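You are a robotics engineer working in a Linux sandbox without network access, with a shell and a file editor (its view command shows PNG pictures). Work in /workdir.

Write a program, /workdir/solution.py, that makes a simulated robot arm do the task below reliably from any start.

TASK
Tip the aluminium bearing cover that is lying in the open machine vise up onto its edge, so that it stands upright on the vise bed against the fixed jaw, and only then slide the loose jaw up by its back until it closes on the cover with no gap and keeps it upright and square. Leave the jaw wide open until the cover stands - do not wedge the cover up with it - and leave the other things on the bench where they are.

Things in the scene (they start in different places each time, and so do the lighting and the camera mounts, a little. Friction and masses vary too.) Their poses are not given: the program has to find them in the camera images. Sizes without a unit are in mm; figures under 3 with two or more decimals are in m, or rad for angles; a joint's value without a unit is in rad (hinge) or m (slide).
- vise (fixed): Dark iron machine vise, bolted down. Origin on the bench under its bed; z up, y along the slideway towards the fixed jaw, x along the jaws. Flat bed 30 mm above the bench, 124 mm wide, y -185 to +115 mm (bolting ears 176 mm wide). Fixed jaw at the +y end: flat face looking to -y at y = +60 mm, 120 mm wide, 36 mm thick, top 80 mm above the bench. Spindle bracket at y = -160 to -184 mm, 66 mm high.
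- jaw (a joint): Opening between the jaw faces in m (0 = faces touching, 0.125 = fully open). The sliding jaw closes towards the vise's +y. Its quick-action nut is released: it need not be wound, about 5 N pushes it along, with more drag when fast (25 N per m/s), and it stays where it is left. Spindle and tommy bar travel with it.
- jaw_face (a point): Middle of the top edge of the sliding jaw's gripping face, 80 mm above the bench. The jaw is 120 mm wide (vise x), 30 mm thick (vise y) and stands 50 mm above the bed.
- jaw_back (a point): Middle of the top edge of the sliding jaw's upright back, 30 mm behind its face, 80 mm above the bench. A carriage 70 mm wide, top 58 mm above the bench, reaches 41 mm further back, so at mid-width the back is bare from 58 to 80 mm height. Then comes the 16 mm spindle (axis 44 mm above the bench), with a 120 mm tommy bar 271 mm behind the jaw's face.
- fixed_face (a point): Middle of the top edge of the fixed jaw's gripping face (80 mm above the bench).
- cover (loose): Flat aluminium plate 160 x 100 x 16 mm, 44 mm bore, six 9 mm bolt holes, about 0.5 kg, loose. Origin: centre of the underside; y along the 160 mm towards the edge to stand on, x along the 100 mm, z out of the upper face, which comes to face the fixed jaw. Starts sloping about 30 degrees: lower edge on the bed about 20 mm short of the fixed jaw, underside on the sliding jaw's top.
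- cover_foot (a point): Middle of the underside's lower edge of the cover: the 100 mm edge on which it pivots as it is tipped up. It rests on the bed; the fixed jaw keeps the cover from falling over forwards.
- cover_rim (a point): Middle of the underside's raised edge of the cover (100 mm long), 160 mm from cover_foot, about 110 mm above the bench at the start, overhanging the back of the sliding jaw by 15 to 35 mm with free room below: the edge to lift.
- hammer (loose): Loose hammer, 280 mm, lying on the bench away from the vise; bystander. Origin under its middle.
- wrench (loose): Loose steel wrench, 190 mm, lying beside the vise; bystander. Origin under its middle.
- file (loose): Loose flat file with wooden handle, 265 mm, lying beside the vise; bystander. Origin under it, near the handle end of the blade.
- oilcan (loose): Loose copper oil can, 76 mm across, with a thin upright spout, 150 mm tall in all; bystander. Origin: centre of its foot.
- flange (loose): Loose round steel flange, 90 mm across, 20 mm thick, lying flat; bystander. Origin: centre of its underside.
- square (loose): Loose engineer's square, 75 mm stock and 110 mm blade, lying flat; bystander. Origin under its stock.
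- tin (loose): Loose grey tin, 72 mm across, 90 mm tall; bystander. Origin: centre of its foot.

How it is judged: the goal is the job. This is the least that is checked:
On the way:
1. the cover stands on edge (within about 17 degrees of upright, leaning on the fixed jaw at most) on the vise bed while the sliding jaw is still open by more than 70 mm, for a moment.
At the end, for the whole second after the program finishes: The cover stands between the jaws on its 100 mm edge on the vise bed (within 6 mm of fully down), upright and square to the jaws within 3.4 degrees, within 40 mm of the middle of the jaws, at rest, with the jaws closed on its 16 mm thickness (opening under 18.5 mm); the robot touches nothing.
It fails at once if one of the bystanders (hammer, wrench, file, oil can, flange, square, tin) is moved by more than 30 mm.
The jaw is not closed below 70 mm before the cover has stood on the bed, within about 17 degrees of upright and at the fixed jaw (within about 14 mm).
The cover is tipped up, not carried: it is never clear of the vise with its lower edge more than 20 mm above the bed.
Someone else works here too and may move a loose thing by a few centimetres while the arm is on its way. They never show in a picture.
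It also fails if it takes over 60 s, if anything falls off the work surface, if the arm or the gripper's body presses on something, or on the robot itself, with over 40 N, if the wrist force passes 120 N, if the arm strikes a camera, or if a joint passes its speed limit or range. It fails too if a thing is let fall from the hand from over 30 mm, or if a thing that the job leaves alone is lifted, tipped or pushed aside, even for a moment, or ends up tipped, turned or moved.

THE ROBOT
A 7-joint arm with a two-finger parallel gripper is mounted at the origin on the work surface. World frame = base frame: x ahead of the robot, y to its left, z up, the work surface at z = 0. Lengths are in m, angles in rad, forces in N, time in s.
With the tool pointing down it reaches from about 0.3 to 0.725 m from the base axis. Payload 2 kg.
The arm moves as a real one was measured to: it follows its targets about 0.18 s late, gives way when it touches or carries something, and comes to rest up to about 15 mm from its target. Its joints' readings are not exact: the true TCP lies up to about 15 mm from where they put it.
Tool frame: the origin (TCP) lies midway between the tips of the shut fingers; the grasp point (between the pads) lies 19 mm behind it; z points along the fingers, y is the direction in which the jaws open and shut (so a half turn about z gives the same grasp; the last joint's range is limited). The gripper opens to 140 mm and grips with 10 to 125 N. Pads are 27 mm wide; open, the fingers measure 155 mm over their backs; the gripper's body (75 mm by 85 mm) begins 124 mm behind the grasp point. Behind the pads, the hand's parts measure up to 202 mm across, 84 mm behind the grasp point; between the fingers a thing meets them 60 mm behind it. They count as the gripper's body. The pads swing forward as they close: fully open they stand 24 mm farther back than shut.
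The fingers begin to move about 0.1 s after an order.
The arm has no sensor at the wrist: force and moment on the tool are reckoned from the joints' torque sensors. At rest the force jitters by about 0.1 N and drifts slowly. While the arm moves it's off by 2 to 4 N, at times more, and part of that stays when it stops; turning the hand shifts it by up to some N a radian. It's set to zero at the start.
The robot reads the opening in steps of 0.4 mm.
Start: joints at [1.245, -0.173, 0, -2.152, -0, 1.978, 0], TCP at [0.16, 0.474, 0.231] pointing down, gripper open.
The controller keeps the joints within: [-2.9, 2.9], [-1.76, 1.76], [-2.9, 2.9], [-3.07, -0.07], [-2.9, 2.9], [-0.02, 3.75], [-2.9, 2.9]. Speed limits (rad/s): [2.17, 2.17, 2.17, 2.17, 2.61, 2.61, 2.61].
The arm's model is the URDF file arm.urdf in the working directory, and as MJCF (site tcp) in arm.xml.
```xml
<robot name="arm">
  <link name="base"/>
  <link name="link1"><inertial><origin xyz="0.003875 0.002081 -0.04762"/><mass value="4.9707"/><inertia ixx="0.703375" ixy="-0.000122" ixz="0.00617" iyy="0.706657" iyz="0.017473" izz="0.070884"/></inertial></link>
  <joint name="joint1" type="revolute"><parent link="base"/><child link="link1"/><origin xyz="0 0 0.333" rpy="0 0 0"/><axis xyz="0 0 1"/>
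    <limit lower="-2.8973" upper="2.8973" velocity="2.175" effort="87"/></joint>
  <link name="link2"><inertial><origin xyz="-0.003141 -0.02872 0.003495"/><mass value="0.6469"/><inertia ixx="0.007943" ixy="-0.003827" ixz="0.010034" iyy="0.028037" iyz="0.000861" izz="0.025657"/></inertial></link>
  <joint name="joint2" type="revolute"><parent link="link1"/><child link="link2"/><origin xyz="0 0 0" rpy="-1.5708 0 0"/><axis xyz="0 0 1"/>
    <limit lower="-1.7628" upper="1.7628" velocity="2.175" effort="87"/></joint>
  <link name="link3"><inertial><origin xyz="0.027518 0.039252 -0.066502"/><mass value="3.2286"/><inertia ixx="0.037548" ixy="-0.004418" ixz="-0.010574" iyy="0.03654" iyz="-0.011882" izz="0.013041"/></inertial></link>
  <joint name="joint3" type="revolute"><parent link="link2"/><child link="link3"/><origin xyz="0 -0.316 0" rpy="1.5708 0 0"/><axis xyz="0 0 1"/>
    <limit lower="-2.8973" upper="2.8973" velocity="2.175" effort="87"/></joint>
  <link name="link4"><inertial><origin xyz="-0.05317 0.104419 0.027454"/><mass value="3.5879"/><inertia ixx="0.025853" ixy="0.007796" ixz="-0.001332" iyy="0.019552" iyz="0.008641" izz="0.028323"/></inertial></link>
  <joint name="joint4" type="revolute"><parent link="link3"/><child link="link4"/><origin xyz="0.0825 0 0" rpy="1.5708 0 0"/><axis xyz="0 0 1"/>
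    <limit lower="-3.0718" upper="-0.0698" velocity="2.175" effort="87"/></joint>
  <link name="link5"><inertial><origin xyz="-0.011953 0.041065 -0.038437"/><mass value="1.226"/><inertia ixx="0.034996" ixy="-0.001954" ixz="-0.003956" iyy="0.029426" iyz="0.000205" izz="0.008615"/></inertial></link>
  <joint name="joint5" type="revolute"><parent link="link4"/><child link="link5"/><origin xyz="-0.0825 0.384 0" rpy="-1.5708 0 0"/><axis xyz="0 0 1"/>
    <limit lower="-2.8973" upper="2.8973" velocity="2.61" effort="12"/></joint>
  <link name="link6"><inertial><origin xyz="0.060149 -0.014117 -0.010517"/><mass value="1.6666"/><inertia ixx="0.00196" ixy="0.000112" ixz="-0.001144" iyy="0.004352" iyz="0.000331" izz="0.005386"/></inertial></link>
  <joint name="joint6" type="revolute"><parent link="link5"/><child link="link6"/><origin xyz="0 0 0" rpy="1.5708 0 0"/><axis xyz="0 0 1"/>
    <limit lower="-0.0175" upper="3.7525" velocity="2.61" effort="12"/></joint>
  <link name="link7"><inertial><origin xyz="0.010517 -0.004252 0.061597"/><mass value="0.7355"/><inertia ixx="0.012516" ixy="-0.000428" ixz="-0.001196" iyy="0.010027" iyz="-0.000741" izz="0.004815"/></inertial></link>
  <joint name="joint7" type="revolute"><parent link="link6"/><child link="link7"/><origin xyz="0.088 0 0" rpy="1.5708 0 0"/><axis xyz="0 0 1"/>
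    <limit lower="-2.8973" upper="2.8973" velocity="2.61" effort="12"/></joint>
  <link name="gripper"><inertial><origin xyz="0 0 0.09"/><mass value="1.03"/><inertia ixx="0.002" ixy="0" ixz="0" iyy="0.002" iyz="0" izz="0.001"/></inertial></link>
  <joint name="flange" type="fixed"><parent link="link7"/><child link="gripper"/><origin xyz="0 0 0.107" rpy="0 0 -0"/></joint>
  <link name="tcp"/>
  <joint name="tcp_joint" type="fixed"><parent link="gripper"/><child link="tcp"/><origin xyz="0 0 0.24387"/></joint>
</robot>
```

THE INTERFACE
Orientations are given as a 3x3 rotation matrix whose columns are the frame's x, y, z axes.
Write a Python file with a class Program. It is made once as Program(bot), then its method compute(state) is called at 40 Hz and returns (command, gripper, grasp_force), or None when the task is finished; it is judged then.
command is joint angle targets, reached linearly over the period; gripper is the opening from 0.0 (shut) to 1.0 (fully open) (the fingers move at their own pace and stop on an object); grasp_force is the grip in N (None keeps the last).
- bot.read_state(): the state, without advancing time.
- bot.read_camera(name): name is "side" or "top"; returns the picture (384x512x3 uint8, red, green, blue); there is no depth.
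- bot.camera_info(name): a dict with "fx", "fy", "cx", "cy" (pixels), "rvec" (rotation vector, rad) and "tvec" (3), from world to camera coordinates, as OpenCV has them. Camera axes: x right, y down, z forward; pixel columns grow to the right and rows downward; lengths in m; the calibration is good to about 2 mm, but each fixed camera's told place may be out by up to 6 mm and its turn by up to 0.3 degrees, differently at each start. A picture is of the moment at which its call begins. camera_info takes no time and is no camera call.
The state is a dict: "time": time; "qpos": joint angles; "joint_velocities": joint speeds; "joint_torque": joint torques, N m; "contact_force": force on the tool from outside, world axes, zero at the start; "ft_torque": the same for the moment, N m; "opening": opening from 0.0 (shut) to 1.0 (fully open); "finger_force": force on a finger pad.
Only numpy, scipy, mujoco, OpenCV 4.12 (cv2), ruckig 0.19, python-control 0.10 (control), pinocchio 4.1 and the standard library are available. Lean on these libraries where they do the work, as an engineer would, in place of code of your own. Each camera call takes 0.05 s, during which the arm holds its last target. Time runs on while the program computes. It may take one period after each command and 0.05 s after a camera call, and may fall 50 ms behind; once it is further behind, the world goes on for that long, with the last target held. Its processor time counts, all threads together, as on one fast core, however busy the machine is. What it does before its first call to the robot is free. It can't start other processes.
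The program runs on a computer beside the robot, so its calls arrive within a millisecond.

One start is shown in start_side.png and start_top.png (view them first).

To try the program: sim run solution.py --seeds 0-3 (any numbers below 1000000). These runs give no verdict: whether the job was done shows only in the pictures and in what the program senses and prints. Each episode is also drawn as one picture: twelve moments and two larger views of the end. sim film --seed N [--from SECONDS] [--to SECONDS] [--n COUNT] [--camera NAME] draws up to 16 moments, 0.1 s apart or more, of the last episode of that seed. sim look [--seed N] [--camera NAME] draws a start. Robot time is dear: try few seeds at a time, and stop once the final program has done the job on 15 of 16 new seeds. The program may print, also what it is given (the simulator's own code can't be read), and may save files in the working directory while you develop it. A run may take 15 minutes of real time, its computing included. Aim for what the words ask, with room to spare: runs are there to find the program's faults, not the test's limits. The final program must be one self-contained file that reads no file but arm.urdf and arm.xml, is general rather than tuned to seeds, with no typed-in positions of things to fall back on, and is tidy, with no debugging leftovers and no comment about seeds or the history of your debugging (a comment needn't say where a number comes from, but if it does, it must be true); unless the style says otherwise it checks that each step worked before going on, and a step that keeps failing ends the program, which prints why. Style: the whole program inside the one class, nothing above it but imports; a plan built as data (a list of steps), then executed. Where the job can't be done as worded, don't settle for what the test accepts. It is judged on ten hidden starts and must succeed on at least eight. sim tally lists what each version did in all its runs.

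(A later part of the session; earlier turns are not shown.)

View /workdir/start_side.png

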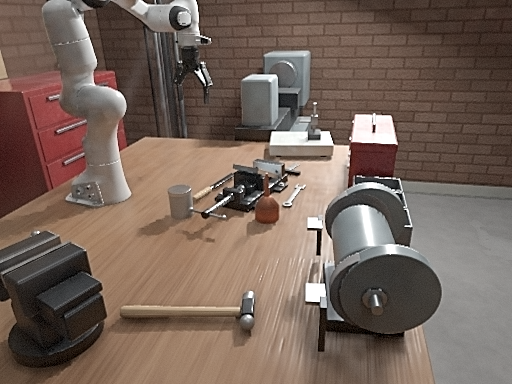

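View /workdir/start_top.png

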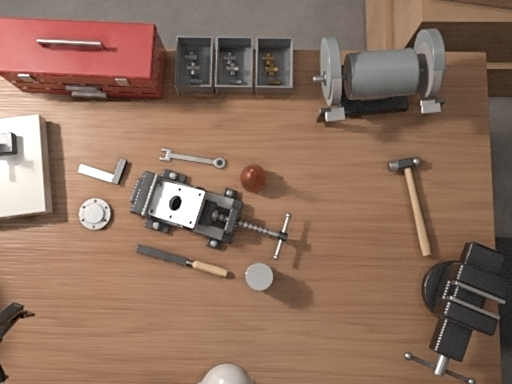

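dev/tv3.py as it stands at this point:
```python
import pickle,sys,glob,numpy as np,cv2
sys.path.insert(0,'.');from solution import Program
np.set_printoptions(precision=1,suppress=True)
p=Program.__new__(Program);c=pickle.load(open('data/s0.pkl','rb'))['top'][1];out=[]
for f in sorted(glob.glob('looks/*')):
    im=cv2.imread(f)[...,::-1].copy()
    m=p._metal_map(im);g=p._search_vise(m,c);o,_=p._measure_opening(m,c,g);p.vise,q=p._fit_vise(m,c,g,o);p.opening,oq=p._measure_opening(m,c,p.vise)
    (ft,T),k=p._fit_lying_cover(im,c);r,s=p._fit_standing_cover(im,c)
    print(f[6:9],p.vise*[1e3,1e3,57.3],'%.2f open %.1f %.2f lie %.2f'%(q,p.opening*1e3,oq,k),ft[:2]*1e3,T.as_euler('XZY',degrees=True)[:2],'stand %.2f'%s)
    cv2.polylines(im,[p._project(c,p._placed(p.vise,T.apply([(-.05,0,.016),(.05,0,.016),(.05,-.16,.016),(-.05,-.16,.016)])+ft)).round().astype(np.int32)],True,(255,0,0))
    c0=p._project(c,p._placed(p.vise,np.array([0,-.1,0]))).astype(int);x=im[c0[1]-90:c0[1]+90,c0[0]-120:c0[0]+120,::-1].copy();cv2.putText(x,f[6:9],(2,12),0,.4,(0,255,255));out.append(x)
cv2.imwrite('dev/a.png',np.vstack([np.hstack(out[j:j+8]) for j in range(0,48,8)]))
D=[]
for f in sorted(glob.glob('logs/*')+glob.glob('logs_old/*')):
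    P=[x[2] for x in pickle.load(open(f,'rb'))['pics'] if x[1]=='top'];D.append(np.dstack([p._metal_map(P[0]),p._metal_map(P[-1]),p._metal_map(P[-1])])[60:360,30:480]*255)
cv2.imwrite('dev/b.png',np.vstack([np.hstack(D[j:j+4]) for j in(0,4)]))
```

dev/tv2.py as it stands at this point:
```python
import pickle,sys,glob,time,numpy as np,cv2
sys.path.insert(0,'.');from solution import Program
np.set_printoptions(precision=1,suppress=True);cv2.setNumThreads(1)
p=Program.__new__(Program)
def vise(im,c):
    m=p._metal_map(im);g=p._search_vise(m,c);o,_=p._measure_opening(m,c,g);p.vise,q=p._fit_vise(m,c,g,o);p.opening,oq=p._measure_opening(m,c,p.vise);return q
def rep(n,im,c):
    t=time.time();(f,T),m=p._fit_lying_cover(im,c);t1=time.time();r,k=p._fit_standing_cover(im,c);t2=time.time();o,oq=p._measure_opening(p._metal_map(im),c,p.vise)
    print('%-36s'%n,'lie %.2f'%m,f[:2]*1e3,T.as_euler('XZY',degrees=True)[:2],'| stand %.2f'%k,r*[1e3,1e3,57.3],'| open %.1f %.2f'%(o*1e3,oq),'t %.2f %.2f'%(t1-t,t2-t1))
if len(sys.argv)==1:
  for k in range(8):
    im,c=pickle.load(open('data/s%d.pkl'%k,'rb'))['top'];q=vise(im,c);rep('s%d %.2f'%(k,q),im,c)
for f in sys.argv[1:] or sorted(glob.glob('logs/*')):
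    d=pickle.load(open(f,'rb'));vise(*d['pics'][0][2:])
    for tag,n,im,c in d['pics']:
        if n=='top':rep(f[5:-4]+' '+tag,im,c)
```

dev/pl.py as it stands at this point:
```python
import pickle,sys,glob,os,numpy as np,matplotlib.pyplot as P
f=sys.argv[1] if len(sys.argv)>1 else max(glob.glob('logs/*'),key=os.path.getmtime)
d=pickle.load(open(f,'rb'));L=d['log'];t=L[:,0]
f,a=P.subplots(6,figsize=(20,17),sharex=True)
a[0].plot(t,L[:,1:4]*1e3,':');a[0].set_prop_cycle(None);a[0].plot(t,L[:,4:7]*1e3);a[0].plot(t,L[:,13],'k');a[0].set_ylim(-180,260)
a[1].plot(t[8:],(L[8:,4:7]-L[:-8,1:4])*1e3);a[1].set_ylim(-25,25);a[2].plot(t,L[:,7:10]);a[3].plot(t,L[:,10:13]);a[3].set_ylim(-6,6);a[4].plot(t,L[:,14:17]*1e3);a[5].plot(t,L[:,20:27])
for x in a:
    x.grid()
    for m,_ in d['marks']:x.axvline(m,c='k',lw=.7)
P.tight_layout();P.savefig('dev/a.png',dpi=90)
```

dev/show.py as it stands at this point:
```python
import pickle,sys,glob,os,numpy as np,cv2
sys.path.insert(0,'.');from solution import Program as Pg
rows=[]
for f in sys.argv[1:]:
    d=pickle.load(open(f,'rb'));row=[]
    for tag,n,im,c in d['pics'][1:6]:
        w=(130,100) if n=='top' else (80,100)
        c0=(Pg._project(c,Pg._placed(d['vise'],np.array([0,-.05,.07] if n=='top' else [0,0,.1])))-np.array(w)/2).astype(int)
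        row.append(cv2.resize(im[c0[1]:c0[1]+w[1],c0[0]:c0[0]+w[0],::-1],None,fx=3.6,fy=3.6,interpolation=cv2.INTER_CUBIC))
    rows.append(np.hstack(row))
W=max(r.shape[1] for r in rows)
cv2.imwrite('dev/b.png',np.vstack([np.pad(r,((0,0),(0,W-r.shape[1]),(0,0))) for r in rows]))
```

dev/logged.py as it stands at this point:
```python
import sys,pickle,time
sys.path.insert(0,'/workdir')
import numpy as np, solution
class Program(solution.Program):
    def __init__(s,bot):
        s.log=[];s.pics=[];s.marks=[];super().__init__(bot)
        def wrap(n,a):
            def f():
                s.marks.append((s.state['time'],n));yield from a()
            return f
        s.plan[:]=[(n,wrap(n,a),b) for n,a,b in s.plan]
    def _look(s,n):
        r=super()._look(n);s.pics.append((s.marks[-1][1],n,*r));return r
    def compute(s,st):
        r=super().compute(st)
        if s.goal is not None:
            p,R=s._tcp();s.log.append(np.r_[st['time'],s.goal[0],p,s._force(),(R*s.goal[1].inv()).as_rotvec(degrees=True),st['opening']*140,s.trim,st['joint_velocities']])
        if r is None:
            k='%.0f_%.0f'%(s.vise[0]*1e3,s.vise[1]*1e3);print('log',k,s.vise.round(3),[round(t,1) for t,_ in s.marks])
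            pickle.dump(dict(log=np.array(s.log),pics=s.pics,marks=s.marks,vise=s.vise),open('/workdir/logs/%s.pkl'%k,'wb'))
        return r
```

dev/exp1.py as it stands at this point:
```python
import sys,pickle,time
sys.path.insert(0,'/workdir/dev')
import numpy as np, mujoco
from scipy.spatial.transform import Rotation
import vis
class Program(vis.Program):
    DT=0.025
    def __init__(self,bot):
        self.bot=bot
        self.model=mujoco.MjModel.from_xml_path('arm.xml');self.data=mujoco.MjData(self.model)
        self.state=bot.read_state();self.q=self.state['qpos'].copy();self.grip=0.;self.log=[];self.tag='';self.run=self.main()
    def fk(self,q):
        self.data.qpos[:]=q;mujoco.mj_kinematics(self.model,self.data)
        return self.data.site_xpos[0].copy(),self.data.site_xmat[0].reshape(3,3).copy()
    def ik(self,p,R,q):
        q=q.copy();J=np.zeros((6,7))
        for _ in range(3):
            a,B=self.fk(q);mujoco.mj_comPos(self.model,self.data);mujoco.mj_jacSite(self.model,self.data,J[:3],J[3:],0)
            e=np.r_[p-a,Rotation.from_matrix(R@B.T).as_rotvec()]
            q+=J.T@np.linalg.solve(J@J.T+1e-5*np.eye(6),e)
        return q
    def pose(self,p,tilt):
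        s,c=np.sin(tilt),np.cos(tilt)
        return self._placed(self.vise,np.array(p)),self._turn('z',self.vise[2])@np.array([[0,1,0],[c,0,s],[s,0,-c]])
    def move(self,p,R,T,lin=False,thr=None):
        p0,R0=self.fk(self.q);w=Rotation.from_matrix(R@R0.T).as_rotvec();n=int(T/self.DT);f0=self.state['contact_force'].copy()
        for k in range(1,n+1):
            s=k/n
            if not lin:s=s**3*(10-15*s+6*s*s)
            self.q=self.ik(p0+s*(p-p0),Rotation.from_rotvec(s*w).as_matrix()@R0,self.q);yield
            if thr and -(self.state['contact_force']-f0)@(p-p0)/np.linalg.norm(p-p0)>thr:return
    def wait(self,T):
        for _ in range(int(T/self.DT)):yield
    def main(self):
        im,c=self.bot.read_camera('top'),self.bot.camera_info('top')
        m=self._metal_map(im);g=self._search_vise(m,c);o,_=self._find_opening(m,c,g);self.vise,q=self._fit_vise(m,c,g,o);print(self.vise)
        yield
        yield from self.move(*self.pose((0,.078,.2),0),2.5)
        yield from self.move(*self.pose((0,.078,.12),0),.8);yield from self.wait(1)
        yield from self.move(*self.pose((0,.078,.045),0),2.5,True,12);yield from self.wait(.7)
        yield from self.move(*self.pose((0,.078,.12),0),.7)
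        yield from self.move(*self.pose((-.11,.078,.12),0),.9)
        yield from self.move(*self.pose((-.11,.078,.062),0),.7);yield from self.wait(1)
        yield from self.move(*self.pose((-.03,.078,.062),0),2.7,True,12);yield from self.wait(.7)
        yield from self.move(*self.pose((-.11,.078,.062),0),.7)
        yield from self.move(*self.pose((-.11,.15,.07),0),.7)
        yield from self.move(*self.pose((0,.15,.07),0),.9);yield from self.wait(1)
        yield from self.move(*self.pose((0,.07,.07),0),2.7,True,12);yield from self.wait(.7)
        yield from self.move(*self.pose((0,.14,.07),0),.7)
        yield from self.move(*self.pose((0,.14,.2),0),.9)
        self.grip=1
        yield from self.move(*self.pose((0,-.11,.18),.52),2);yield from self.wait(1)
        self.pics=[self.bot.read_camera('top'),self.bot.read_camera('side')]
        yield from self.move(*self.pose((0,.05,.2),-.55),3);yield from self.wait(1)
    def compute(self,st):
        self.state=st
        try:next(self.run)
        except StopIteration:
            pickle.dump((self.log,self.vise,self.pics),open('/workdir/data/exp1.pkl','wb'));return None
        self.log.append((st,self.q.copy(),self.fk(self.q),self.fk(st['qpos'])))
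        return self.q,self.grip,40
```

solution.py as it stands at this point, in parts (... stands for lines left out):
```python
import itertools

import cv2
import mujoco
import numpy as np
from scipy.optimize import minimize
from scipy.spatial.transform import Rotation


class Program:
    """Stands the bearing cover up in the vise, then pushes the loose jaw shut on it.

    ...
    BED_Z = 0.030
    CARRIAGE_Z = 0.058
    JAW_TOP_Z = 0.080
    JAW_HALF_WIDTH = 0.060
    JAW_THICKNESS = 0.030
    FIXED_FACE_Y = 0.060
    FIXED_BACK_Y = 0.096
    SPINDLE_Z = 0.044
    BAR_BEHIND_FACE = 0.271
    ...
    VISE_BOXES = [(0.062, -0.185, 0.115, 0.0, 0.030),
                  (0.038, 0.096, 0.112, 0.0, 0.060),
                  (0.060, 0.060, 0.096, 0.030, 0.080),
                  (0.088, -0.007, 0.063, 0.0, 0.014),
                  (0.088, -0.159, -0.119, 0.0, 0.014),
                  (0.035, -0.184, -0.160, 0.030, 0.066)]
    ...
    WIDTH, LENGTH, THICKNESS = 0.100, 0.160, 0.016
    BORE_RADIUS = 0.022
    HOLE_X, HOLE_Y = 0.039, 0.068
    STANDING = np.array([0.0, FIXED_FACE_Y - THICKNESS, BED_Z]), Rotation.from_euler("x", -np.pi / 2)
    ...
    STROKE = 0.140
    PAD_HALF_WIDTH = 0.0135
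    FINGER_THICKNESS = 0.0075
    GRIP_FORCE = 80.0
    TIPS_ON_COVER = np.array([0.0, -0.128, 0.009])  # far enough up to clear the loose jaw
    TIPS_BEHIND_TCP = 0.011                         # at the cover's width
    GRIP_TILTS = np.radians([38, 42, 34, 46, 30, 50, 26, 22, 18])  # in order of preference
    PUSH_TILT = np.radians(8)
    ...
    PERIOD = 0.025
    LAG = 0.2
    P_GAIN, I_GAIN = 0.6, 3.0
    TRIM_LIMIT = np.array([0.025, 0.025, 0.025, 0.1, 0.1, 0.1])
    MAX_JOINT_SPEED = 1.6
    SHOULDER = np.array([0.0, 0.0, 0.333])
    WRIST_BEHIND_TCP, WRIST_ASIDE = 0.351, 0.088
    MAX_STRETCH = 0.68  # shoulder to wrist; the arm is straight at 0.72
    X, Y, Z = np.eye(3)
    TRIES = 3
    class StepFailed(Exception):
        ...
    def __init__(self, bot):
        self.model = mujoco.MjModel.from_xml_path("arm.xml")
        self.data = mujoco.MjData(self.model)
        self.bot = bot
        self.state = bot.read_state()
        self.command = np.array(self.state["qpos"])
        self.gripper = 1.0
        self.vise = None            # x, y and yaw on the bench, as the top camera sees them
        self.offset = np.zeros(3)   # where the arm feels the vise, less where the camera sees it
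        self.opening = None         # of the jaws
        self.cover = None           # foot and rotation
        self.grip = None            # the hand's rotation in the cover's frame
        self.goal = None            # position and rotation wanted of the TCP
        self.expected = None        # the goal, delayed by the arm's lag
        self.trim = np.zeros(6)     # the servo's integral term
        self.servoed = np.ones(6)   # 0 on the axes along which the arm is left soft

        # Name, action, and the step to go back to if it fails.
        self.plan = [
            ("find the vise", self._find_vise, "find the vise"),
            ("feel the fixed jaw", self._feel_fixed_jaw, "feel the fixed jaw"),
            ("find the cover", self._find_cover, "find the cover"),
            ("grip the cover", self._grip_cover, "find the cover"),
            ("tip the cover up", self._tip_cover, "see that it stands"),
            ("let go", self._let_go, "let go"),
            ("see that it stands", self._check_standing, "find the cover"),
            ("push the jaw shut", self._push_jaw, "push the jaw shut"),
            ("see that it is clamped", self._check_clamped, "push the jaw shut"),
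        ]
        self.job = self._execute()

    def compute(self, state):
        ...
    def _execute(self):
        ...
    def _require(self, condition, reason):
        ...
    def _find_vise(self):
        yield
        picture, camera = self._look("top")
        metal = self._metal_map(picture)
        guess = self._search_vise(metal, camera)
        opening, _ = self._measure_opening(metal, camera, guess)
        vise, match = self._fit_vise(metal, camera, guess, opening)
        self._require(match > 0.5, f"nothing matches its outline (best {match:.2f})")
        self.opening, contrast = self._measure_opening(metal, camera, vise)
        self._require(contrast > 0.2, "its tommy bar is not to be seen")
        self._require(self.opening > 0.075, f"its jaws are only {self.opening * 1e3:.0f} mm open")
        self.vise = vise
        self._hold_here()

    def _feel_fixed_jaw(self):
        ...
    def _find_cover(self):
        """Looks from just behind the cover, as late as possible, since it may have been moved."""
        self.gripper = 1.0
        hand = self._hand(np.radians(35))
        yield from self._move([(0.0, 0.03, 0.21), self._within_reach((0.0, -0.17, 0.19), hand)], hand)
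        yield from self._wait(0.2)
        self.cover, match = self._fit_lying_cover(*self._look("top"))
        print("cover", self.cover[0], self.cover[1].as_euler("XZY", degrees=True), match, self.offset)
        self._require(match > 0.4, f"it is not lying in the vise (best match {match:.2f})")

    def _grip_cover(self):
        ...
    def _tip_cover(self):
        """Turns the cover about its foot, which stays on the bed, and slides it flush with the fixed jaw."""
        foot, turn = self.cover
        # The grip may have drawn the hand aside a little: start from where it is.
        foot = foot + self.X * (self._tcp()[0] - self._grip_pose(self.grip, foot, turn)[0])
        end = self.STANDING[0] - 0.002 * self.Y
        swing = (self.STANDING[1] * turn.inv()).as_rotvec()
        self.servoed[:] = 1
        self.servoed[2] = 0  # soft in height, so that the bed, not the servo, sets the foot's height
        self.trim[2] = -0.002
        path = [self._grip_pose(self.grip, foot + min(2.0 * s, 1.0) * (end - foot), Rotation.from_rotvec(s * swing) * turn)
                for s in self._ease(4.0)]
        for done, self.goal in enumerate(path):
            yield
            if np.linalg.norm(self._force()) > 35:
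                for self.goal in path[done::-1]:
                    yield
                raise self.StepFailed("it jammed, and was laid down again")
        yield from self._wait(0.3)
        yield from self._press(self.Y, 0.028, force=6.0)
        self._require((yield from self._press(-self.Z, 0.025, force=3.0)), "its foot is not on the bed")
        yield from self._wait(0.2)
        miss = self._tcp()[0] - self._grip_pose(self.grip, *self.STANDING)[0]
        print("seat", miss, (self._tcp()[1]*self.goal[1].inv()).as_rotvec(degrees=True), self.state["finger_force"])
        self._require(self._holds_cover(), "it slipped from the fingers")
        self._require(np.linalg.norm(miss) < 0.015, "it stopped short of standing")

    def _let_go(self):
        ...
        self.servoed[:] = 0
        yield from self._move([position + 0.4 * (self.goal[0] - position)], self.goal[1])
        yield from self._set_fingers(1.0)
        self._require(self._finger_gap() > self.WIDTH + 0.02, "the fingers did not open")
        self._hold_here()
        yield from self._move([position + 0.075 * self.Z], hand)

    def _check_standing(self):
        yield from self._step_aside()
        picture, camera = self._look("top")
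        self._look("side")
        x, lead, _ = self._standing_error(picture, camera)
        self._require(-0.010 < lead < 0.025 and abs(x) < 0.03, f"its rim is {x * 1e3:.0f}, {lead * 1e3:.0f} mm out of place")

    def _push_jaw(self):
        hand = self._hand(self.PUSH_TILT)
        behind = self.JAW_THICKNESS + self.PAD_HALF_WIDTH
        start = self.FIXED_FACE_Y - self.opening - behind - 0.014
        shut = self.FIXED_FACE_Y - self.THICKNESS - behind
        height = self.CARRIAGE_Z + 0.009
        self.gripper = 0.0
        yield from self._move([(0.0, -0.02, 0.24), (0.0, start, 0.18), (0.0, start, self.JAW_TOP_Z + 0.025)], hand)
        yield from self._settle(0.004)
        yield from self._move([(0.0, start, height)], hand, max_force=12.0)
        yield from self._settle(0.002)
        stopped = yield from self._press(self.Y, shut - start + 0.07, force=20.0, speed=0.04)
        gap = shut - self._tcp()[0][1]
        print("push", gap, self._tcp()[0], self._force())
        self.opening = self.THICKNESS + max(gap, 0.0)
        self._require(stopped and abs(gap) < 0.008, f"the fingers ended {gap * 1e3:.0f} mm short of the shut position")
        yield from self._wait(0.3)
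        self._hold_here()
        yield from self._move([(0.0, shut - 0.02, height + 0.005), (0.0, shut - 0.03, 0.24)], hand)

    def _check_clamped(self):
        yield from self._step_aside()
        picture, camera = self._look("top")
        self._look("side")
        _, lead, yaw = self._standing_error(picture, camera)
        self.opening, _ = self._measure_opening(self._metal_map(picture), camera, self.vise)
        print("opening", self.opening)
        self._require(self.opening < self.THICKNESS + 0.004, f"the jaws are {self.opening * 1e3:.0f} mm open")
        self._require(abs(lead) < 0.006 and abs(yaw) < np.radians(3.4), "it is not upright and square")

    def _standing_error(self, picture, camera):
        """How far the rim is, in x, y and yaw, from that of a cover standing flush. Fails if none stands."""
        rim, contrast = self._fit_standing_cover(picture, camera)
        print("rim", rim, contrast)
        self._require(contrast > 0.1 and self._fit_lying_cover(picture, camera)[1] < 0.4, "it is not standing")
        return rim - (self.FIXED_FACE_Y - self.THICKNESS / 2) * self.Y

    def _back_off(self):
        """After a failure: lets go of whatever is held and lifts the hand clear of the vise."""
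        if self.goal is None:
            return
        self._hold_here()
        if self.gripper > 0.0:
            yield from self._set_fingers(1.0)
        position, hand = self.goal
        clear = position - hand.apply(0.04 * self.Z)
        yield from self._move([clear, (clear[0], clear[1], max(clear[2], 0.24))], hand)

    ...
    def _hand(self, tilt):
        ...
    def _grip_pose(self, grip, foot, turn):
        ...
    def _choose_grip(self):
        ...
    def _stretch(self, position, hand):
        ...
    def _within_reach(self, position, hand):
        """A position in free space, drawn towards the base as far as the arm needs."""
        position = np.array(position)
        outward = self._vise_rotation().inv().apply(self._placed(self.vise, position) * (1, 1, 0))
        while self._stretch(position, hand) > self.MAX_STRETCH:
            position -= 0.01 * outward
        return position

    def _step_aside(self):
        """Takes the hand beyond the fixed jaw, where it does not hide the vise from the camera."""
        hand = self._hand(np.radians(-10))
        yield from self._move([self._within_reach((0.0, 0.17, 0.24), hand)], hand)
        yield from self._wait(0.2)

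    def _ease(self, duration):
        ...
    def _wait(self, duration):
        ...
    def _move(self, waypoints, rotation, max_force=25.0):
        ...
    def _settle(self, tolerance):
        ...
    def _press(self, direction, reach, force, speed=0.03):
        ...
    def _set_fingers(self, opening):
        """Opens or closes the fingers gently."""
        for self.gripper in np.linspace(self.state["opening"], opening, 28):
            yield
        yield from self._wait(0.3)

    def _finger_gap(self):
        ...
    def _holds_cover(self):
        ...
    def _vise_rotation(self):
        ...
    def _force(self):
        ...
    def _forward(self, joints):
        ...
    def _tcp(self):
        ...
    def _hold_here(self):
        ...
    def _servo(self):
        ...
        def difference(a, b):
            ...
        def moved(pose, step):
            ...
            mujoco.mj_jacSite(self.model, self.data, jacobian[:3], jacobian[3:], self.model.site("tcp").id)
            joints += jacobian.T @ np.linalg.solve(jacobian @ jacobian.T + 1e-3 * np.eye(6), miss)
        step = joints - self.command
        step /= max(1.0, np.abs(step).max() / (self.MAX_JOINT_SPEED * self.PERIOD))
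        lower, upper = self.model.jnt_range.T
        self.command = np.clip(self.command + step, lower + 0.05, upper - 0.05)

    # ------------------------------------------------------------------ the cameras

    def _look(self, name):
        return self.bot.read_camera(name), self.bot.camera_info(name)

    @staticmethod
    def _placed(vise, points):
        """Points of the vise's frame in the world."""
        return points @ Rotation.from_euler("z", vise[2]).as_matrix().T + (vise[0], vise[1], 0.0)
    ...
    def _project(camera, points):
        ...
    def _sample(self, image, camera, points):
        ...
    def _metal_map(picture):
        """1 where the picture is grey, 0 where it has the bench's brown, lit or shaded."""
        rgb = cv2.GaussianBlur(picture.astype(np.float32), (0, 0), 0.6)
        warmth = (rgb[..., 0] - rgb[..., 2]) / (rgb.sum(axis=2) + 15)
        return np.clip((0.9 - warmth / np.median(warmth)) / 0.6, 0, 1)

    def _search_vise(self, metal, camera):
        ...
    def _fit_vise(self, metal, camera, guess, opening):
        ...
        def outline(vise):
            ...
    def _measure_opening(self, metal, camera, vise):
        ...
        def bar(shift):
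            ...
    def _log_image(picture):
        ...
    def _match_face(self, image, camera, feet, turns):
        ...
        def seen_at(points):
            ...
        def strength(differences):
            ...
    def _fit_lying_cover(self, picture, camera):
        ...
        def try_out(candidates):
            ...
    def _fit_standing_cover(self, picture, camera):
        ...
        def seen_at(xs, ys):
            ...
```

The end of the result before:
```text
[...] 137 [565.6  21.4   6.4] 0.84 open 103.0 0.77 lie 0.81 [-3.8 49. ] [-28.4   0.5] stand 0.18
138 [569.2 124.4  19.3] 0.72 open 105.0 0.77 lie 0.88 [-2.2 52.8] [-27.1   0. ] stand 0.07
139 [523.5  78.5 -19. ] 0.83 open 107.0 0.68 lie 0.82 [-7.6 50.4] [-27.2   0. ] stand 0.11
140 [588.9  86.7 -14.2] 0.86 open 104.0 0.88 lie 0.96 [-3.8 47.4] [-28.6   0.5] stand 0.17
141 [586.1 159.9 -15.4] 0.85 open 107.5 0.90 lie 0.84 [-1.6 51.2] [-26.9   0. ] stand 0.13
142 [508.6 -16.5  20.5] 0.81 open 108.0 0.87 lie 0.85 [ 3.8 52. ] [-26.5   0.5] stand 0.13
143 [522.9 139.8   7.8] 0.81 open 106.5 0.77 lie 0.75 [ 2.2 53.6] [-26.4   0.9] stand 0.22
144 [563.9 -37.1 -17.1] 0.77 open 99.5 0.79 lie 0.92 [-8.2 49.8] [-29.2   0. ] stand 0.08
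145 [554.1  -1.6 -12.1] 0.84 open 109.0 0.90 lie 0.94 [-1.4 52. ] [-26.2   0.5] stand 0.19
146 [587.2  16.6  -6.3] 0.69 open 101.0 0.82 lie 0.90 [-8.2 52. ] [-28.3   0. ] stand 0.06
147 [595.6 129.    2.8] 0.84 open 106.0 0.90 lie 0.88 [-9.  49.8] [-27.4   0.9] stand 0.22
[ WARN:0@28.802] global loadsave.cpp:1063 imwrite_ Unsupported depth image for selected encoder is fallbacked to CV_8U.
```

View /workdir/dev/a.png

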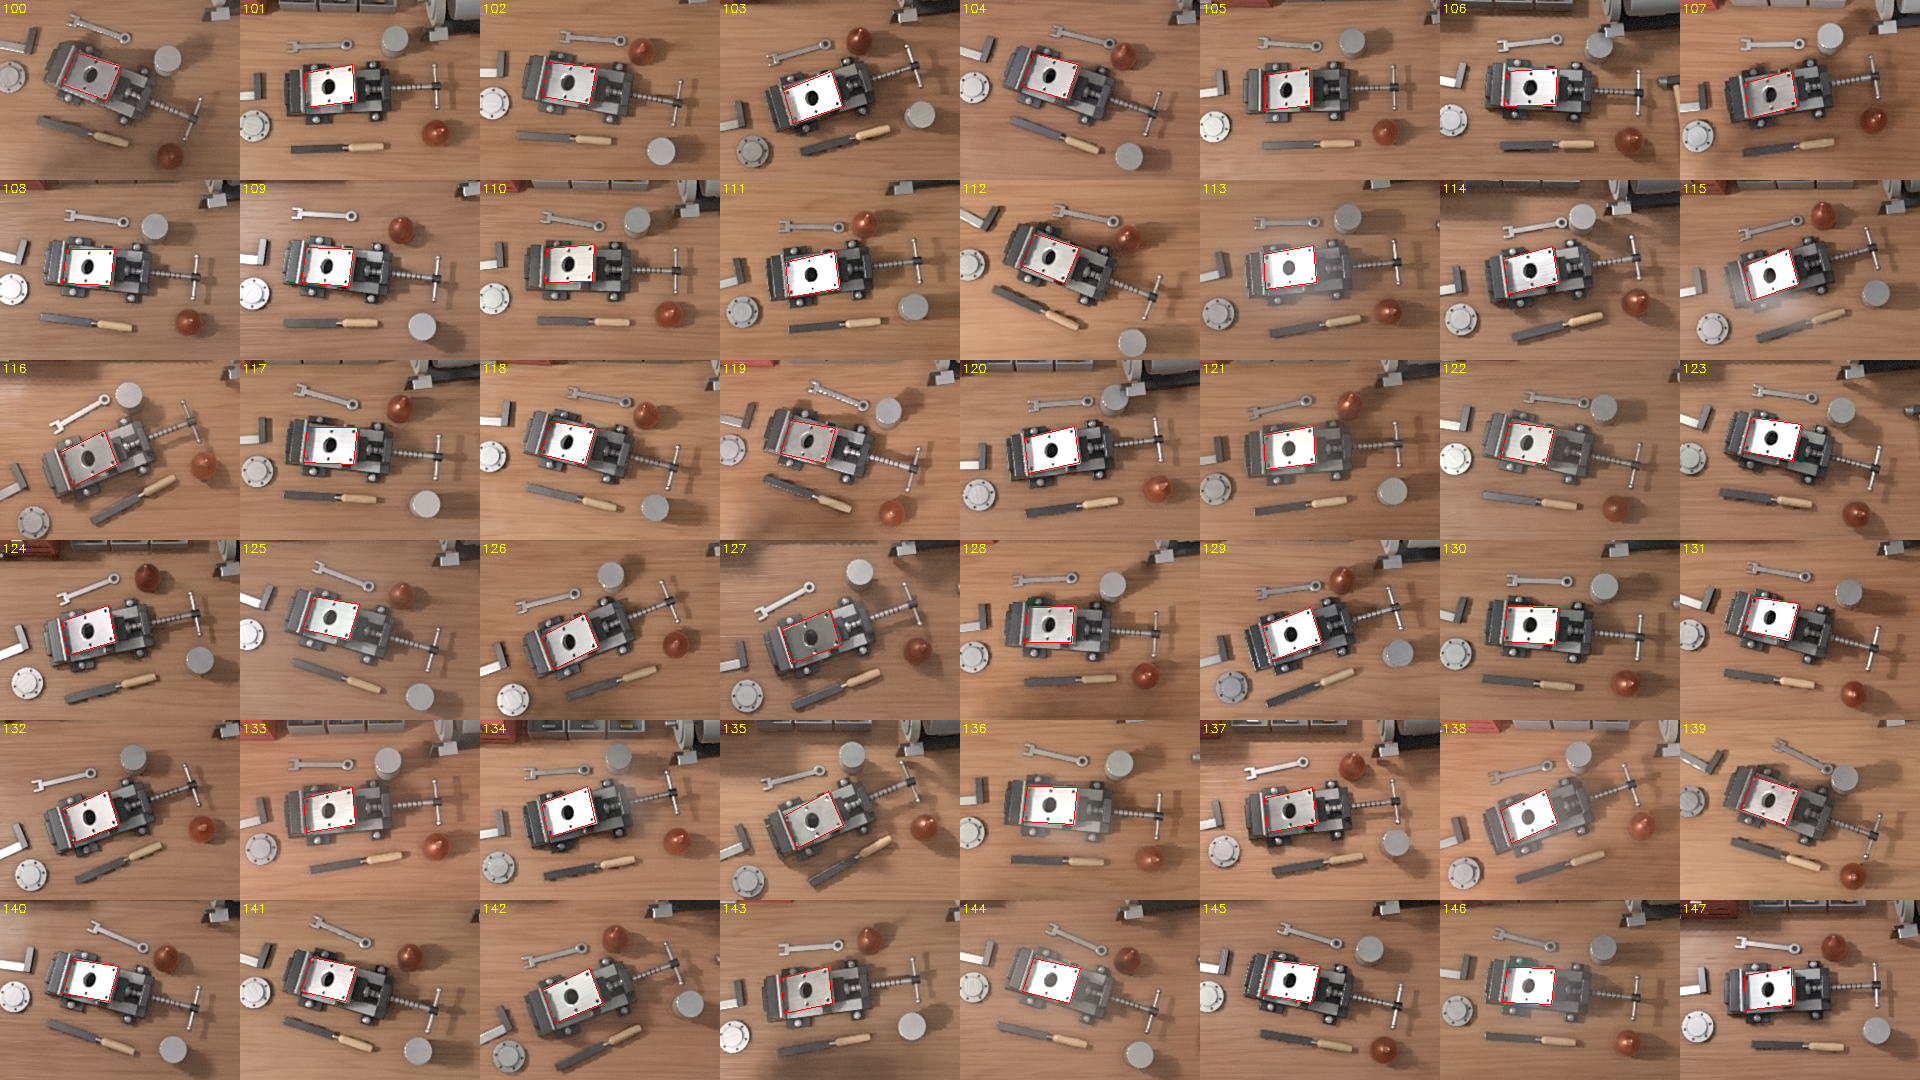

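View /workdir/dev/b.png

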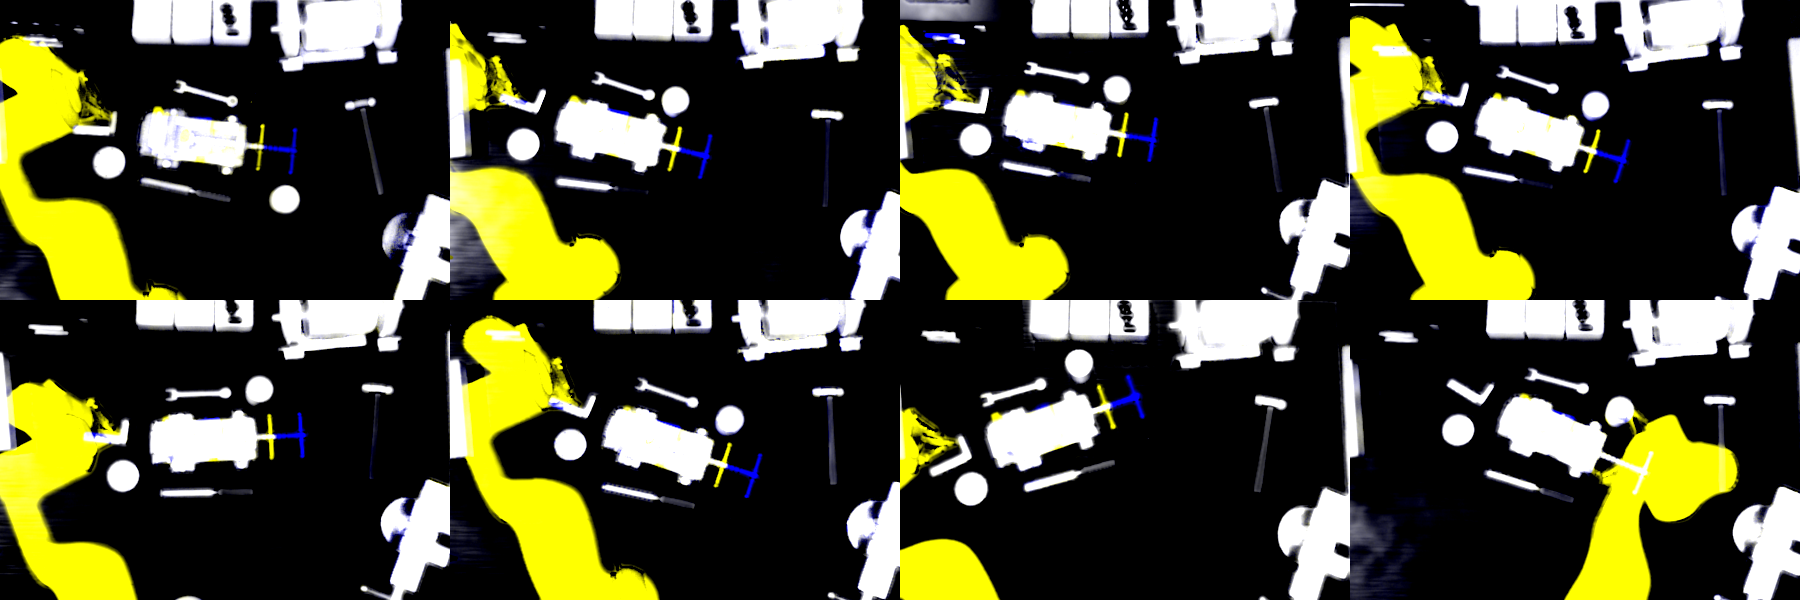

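```bash
cd /workdir; python - <<'E'
s=open('solution.py').read()
def R(a,b):
    global s
    assert s.count(a)==1,a
    s=s.replace(a,b)
R("from scipy.optimize","from scipy.ndimage import percentile_filter\nfrom scipy.optimize")
R('''        return np.clip((0.9 - warmth / np.median(warmth)) / 0.6, 0, 1)
''','''        # The bench's own warmth is taken locally, because glare washes it out in patches.
        bench = percentile_filter(cv2.resize(warmth, None, fx=1 / 8, fy=1 / 8, interpolation=cv2.INTER_AREA), 70, size=11)
        bench = np.maximum(cv2.resize(bench, warmth.shape[::-1]), 0.4 * np.median(warmth))
        return np.clip((0.85 - warmth / bench) / 0.55, 0, 1)
''')
R("match > 0.5, f\"nothing","match > 0.45, f\"nothing")
import re
s=re.sub(r'        print\("(cover|seat|push|rim|opening)".*\n','',s)
s=s.replace('        self._look("side")\n','').replace('self._look("top")','self._look()')
R('''    def _look(self, name):
        return self.bot.read_camera(name), self.bot.camera_info(name)''','''    def _look(self):
        return self.bot.read_camera("top"), self.bot.camera_info("top")''')
R("the cameras\n","the camera\n")
R("(0.0, -0.17, 0.19)","(0.0, -0.17, 0.2)")
R('''    TRIES = 3
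''','''    LYING_MATCH = 0.42  # a cover is taken to be lying in the vise if its face matches better than this
    TRIES = 3
''')
R("match > 0.4, f\"it is not lying","match > self.LYING_MATCH, f\"it is not lying")
R('''self._push_jaw, "push the jaw shut")''','''self._push_jaw, "see that it stands")''')
R('''        for done, self.goal in enumerate(path):
            yield
            if np.linalg.norm(self._force()) > 35:
                for self.goal in path[done::-1]:
                    yield
''','''        for done, pose in enumerate(path):
            self.goal = pose
            yield
            if np.linalg.norm(self._force()) > 35:
                for earlier in path[done::-1]:
                    self.goal = earlier
                    yield
''')
R('''        yield from self._press(self.Y, 0.028, force=6.0)
''','''        # The arm is soft enough for either the force or the reach to end this with the cover flush.
        yield from self._press(self.Y, 0.028, force=6.0)
''')
R('''        for self.gripper in np.linspace(self.state["opening"], opening, 28):
            yield
''','''        for order in np.linspace(self.state["opening"], opening, 28):
            self.gripper = order
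            yield
''')
a=s.index("    def _check_standing");b=s.index("    def _back_off")
s=s[:a]+'''    def _check_standing(self):
        x, y, _ = yield from self._inspect()
        self._require(abs(x) < 0.03 and -0.008 < y < 0.025, f"its rim is ({x * 1e3:.0f}, {y * 1e3:.0f}) mm out of place")

    def _push_jaw(self):
        """Lowers the shut fingers behind the jaw, just above the carriage, and pushes until it stops."""
        hand = self._hand(self.PUSH_TILT)
        behind = self.JAW_THICKNESS + self.PAD_HALF_WIDTH
        start = self.FIXED_FACE_Y - self.opening - behind - 0.014
        shut = self.FIXED_FACE_Y - self.THICKNESS - behind
        height = self.CARRIAGE_Z + 0.009
        self.gripper = 0.0
        yield from self._move([(0.0, -0.02, 0.24), (0.0, start, 0.18), (0.0, start, self.JAW_TOP_Z + 0.025)], hand)
        yield from self._settle(0.004)
        yield from self._move([(0.0, start, height)], hand, max_force=12.0)
        yield from self._settle(0.002)
        stopped = yield from self._press(self.Y, shut - start + 0.09, force=19.0, speed=0.04)
        gap = shut - self._tcp()[0][1]
        self._require(stopped and abs(gap) < 0.006, f"the fingers ended {gap * 1e3:.0f} mm short of the shut position")
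        yield from self._wait(0.3)
        self._hold_here()
        yield from self._move([(0.0, shut - 0.02, height + 0.005), (0.0, shut - 0.03, 0.24)], hand)

    def _check_clamped(self):
        _, y, yaw = yield from self._inspect()
        self._require(self.opening < self.THICKNESS + 0.004, f"the jaws are {self.opening * 1e3:.0f} mm open")
        self._require(abs(y) < 0.007 and abs(yaw) < np.radians(3.4), "it is not upright and square")
        print(f"Seen at the end: jaws {self.opening * 1e3:.1f} mm open, rim {y * 1e3:+.0f} mm from flush.")

    def _inspect(self):
        """Takes the hand out of the camera's view, and measures the jaws' opening and the standing cover.

        Returns how far the rim is, in x, y and yaw, from that of a cover flush with the fixed jaw.
        """
        hand = self._hand(np.radians(-10))
        yield from self._move([self._within_reach((0.0, 0.17, 0.24), hand)], hand)
        yield from self._wait(0.2)
        picture, camera = self._look()
        opening, contrast = self._measure_opening(self._metal_map(picture), camera, self.vise)
        self._require(contrast > 0.2, "the tommy bar is not to be seen")
        self.opening = opening
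        self._require(self._fit_lying_cover(picture, camera)[1] < self.LYING_MATCH, "it is lying down")
        rim, contrast = self._fit_standing_cover(picture, camera)
        self._require(contrast > 0.1, "its rim is not to be seen")
        return rim - (self.FIXED_FACE_Y - self.THICKNESS / 2) * self.Y

'''+s[b:]
a=s.index("    def _step_aside");b=s.index("    def _ease")
s=s[:a]+s[b:]
open('solution.py','w').write(s)
s=open('dev/logged.py').read()
s=s.replace("def _look(s,n):","def _look(s):").replace("_look(n)","_look()").replace("[1],n,*r","[1],'top',*r")
open('dev/logged.py','w').write(s)
E
python dev/tv3.py 2>/dev/null| egrep "^(100|113|115|121|134|136|138|144|146|116|127)"; python dev/tv2.py logs/* logs_old/5* | grep -v "find the cover"
cat > dev/upset.py <<'E'
import sys
sys.path.insert(0,'/workdir/dev')
import numpy as np, logged
from scipy.spatial.transform import Rotation
class Program(logged.Program):
    """Shifts and skews the cover with the hand, then grips at a stale place once."""
    stage=0
    def _tip_cover(s):
        if s.stage==0:
            s.stage=1;s.servoed[:]=1
            f,t=s.cover;s.stale=s.cover
            p,h=s._grip_pose(s.grip,f+[.026,-.012,.006],t*Rotation.from_euler('z',.09))
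            yield from s._move([p],h);yield from s._wait(.4)
            raise s.StepFailed('(test) displaced')
        yield from super()._tip_cover()
    def _fit_lying_cover(s,*a):
        r=super()._fit_lying_cover(*a);print('fit',r[0][0].round(3),r[0][1].as_euler('XZY',degrees=True).round(1),r[1]);return r
E
sim run dev/upset.py --seeds 113; python dev/pl.py;python dev/show.py $(ls -t logs/*|head -1)
```

View /workdir/dev/b.png

```text
100 [589.   94.5 -21.7] 0.84 open 111.0 0.80 lie 0.67 [-0.8 52. ] [-25.8   0.5] stand 0.17
113 [521.1 -35.9   5.6] 0.68 open 102.0 0.89 lie 0.90 [ 6.  53.6] [-27.6   0. ] stand 0.07
115 [556.2  94.8  16.6] 0.79 open 101.5 0.88 lie 0.91 [-4.4 48.2] [-29.   -0.5] stand 0.06
116 [503.4 125.   21.9] 0.85 open 107.5 0.63 lie 0.80 [-0.8 53.6] [-26.2   0.5] stand 0.14
121 [561.   -9.3   4.4] 0.79 open 106.0 0.82 lie 0.92 [-0.8 55. ] [-26.2   0.5] stand 0.12
127 [490.6 -20.3  20.2] 0.86 open 104.0 0.88 lie 0.60 [ 5.2 53.4] [-26.9  -1.5] stand 0.17
134 [598.8  75.7  12.8] 0.75 open 101.0 0.89 lie 0.92 [-1.6 52.8] [-28.    0.5] stand 0.13
136 [529.1 -36.   -5. ] 0.80 open 106.5 0.85 lie 0.87 [-2.2 53.4] [-26.5  -0.5] stand 0.13
138 [569.4 124.4  19.3] 0.79 open 105.0 0.79 lie 0.88 [-3.  52.8] [-27.1   0. ] stand 0.07
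144 [563.9 -38.  -17.2] 0.82 open 98.5 0.81 lie 0.92 [-9.  50.4] [-29.3   0.5] stand 0.07
146 [587.7  16.   -6.5] 0.78 open 101.0 0.83 lie 0.90 [-9.  52.8] [-28.1   0. ] stand 0.07
556_23 find the vise                 lie 0.71 [-1.6 54.2] [-26.7   0. ] | stand 0.14 [-14.   49.    4.5] | open 105.0 0.73 t 0.18 0.10
556_23 see that it stands            lie 0.26 [19.4 17.6] [-36.8  -7.1] | stand 0.39 [-4. 52.  0.] | open 105.0 0.67 t 0.17 0.10
556_23 see that it is clamped        lie 0.13 [17.2  8.4] [-41.5  -6.5] | stand 0.40 [-6. 54.  0.] | open 13.0 0.77 t 0.16 0.10
564_147 find the vise                lie 0.88 [ 2.2 50.4] [-27.9   0.5] | stand 0.13 [-24.  35.  -6.] | open 103.5 0.80 t 0.17 0.10
564_147 see that it stands           lie 0.19 [17.2  9.2] [-41.8  -6.5] | stand 0.38 [-2. 50.  0.] | open 103.5 0.80 t 0.18 0.10
564_147 see that it is clamped       lie 0.12 [34.4 20.4] [-34.8  12.9] | stand 0.40 [-4. 51.  0.] | open 15.5 0.91 t 0.17 0.10
584_128 find the vise                lie 0.83 [-4.4 49. ] [-28.6  -0.5] | stand 0.19 [-26.  35.   6.] | open 102.5 0.86 t 0.18 0.10
584_128 see that it stands           lie 0.23 [18.  14.4] [-39.7  -6.5] | stand 0.36 [-2.  49.   1.5] | open 102.5 0.86 t 0.18 0.10
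584_128 see that it is clamped       lie 0.16 [-26.2  20.6] [-36.9  -6. ] | stand 0.47 [-4. 50.  0.] | open 16.0 0.92 t 0.17 0.10
593_64 find the vise                 lie 0.88 [-3.8 49. ] [-27.9   0.5] | stand 0.15 [-20.  38.   6.] | open 105.0 0.76 t 0.17 0.12
593_64 see that it stands            lie 0.22 [21.   9.2] [-40.9  -6.9] | stand 0.42 [ 0. 50.  0.] | open 105.0 0.78 t 0.17 0.10
593_64 see that it is clamped        lie 0.11 [36.  22.8] [-33.3  12.5] | stand 0.41 [ 0. 50.  0.] | open 16.0 0.89 t 0.17 0.10
old/510_1 find the vise              lie 0.96 [-3.  49.8] [-28.    0.5] | stand 0.16 [-10.  45.   0.] | open 104.0 0.91 t 0.19 0.10
old/510_1 see that it stands         lie 0.29 [-30.8  30.2] [-32.8   4.9] | stand 0.41 [-2.  43.  -1.5] | open 104.5 0.89 t 0.18 0.10
old/510_1 see that it is clamped     lie 0.18 [36.   8.4] [-40.5  12. ] | stand 0.42 [-2. 51.  0.] | open 17.0 0.94 t 0.17 0.10
old/533_19 find the vise             lie 0.94 [ 0.  51.2] [-27.2   0.5] | stand 0.15 [-20.  45.   6.] | open 105.5 0.84 t 0.17 0.10
old/533_19 see that it stands        lie 0.29 [-33.  16.] [-37.8   5.1] | stand 0.40 [-4. 44.  0.] | open 106.0 0.85 t 0.17 0.10
old/533_19 see that it is clamped    lie 0.14 [20.2  8.4] [-41.4  -5.5] | stand 0.40 [-6. 51.  0.] | open 16.0 0.93 t 0.17 0.10
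old/550_170 find the vise            lie 0.56 [-6.8 49.8] [-28.1   0.9] | stand 0.19 [-32.  44.  -6.] | open 103.0 0.73 t 0.18 0.10
old/550_170 see that it stands       lie 0.20 [-39.8  25. ] [-33.8  10.5] | stand 0.37 [-4. 43.  0.] | open 103.0 0.72 t 0.17 0.10
old/550_170 see that it is clamped   lie 0.18 [-21.   18.2] [-36.7 -10. ] | stand 0.35 [-4. 51.  0.] | open 15.5 0.79 t 0.18 0.11
seed 113: ran (52.68 s, 1.11 s of it while the program computed)
  peaks (forces smoothed over 0.04 s; joint_speed as a share of its limit): {'wrist_N': 19.5, 'joint_speed': 0.54}
  printed:
    fit [0.007 0.052 0.03 ] [-27.8   0.    0. ] 0.8905284
    Could not tip the cover up: (test) displaced.
    fit [0.043 0.053 0.032] [-26.6   4.   -0. ] 0.91823846
    Could not see that it stands: it is lying down.
    fit [0.043 0.053 0.032] [-26.6   4.   -0. ] 0.9277386
    fit [-0.025  0.033  0.031] [-33.   -1.5   0. ] 0.2482048
    fit [-0.026  0.037  0.03 ] [-99.7  -0.5   0. ] 0.14722279
    Seen at the end: jaws 14.5 mm open, rim +0 mm from flush.
    Done: the cover stands clamped in the vise.
    log 515_-15 [ 0.515 -0.015  0.084] [0.0, 0.0, 11.4, 13.4, 17.1, 20.6, 24.5, 26.5, 30.4, 36.1, 38.7, 40.1, 49.5]
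seed 113 drawn, picture: /workdir/pics/film_18_113.png
1 run
```

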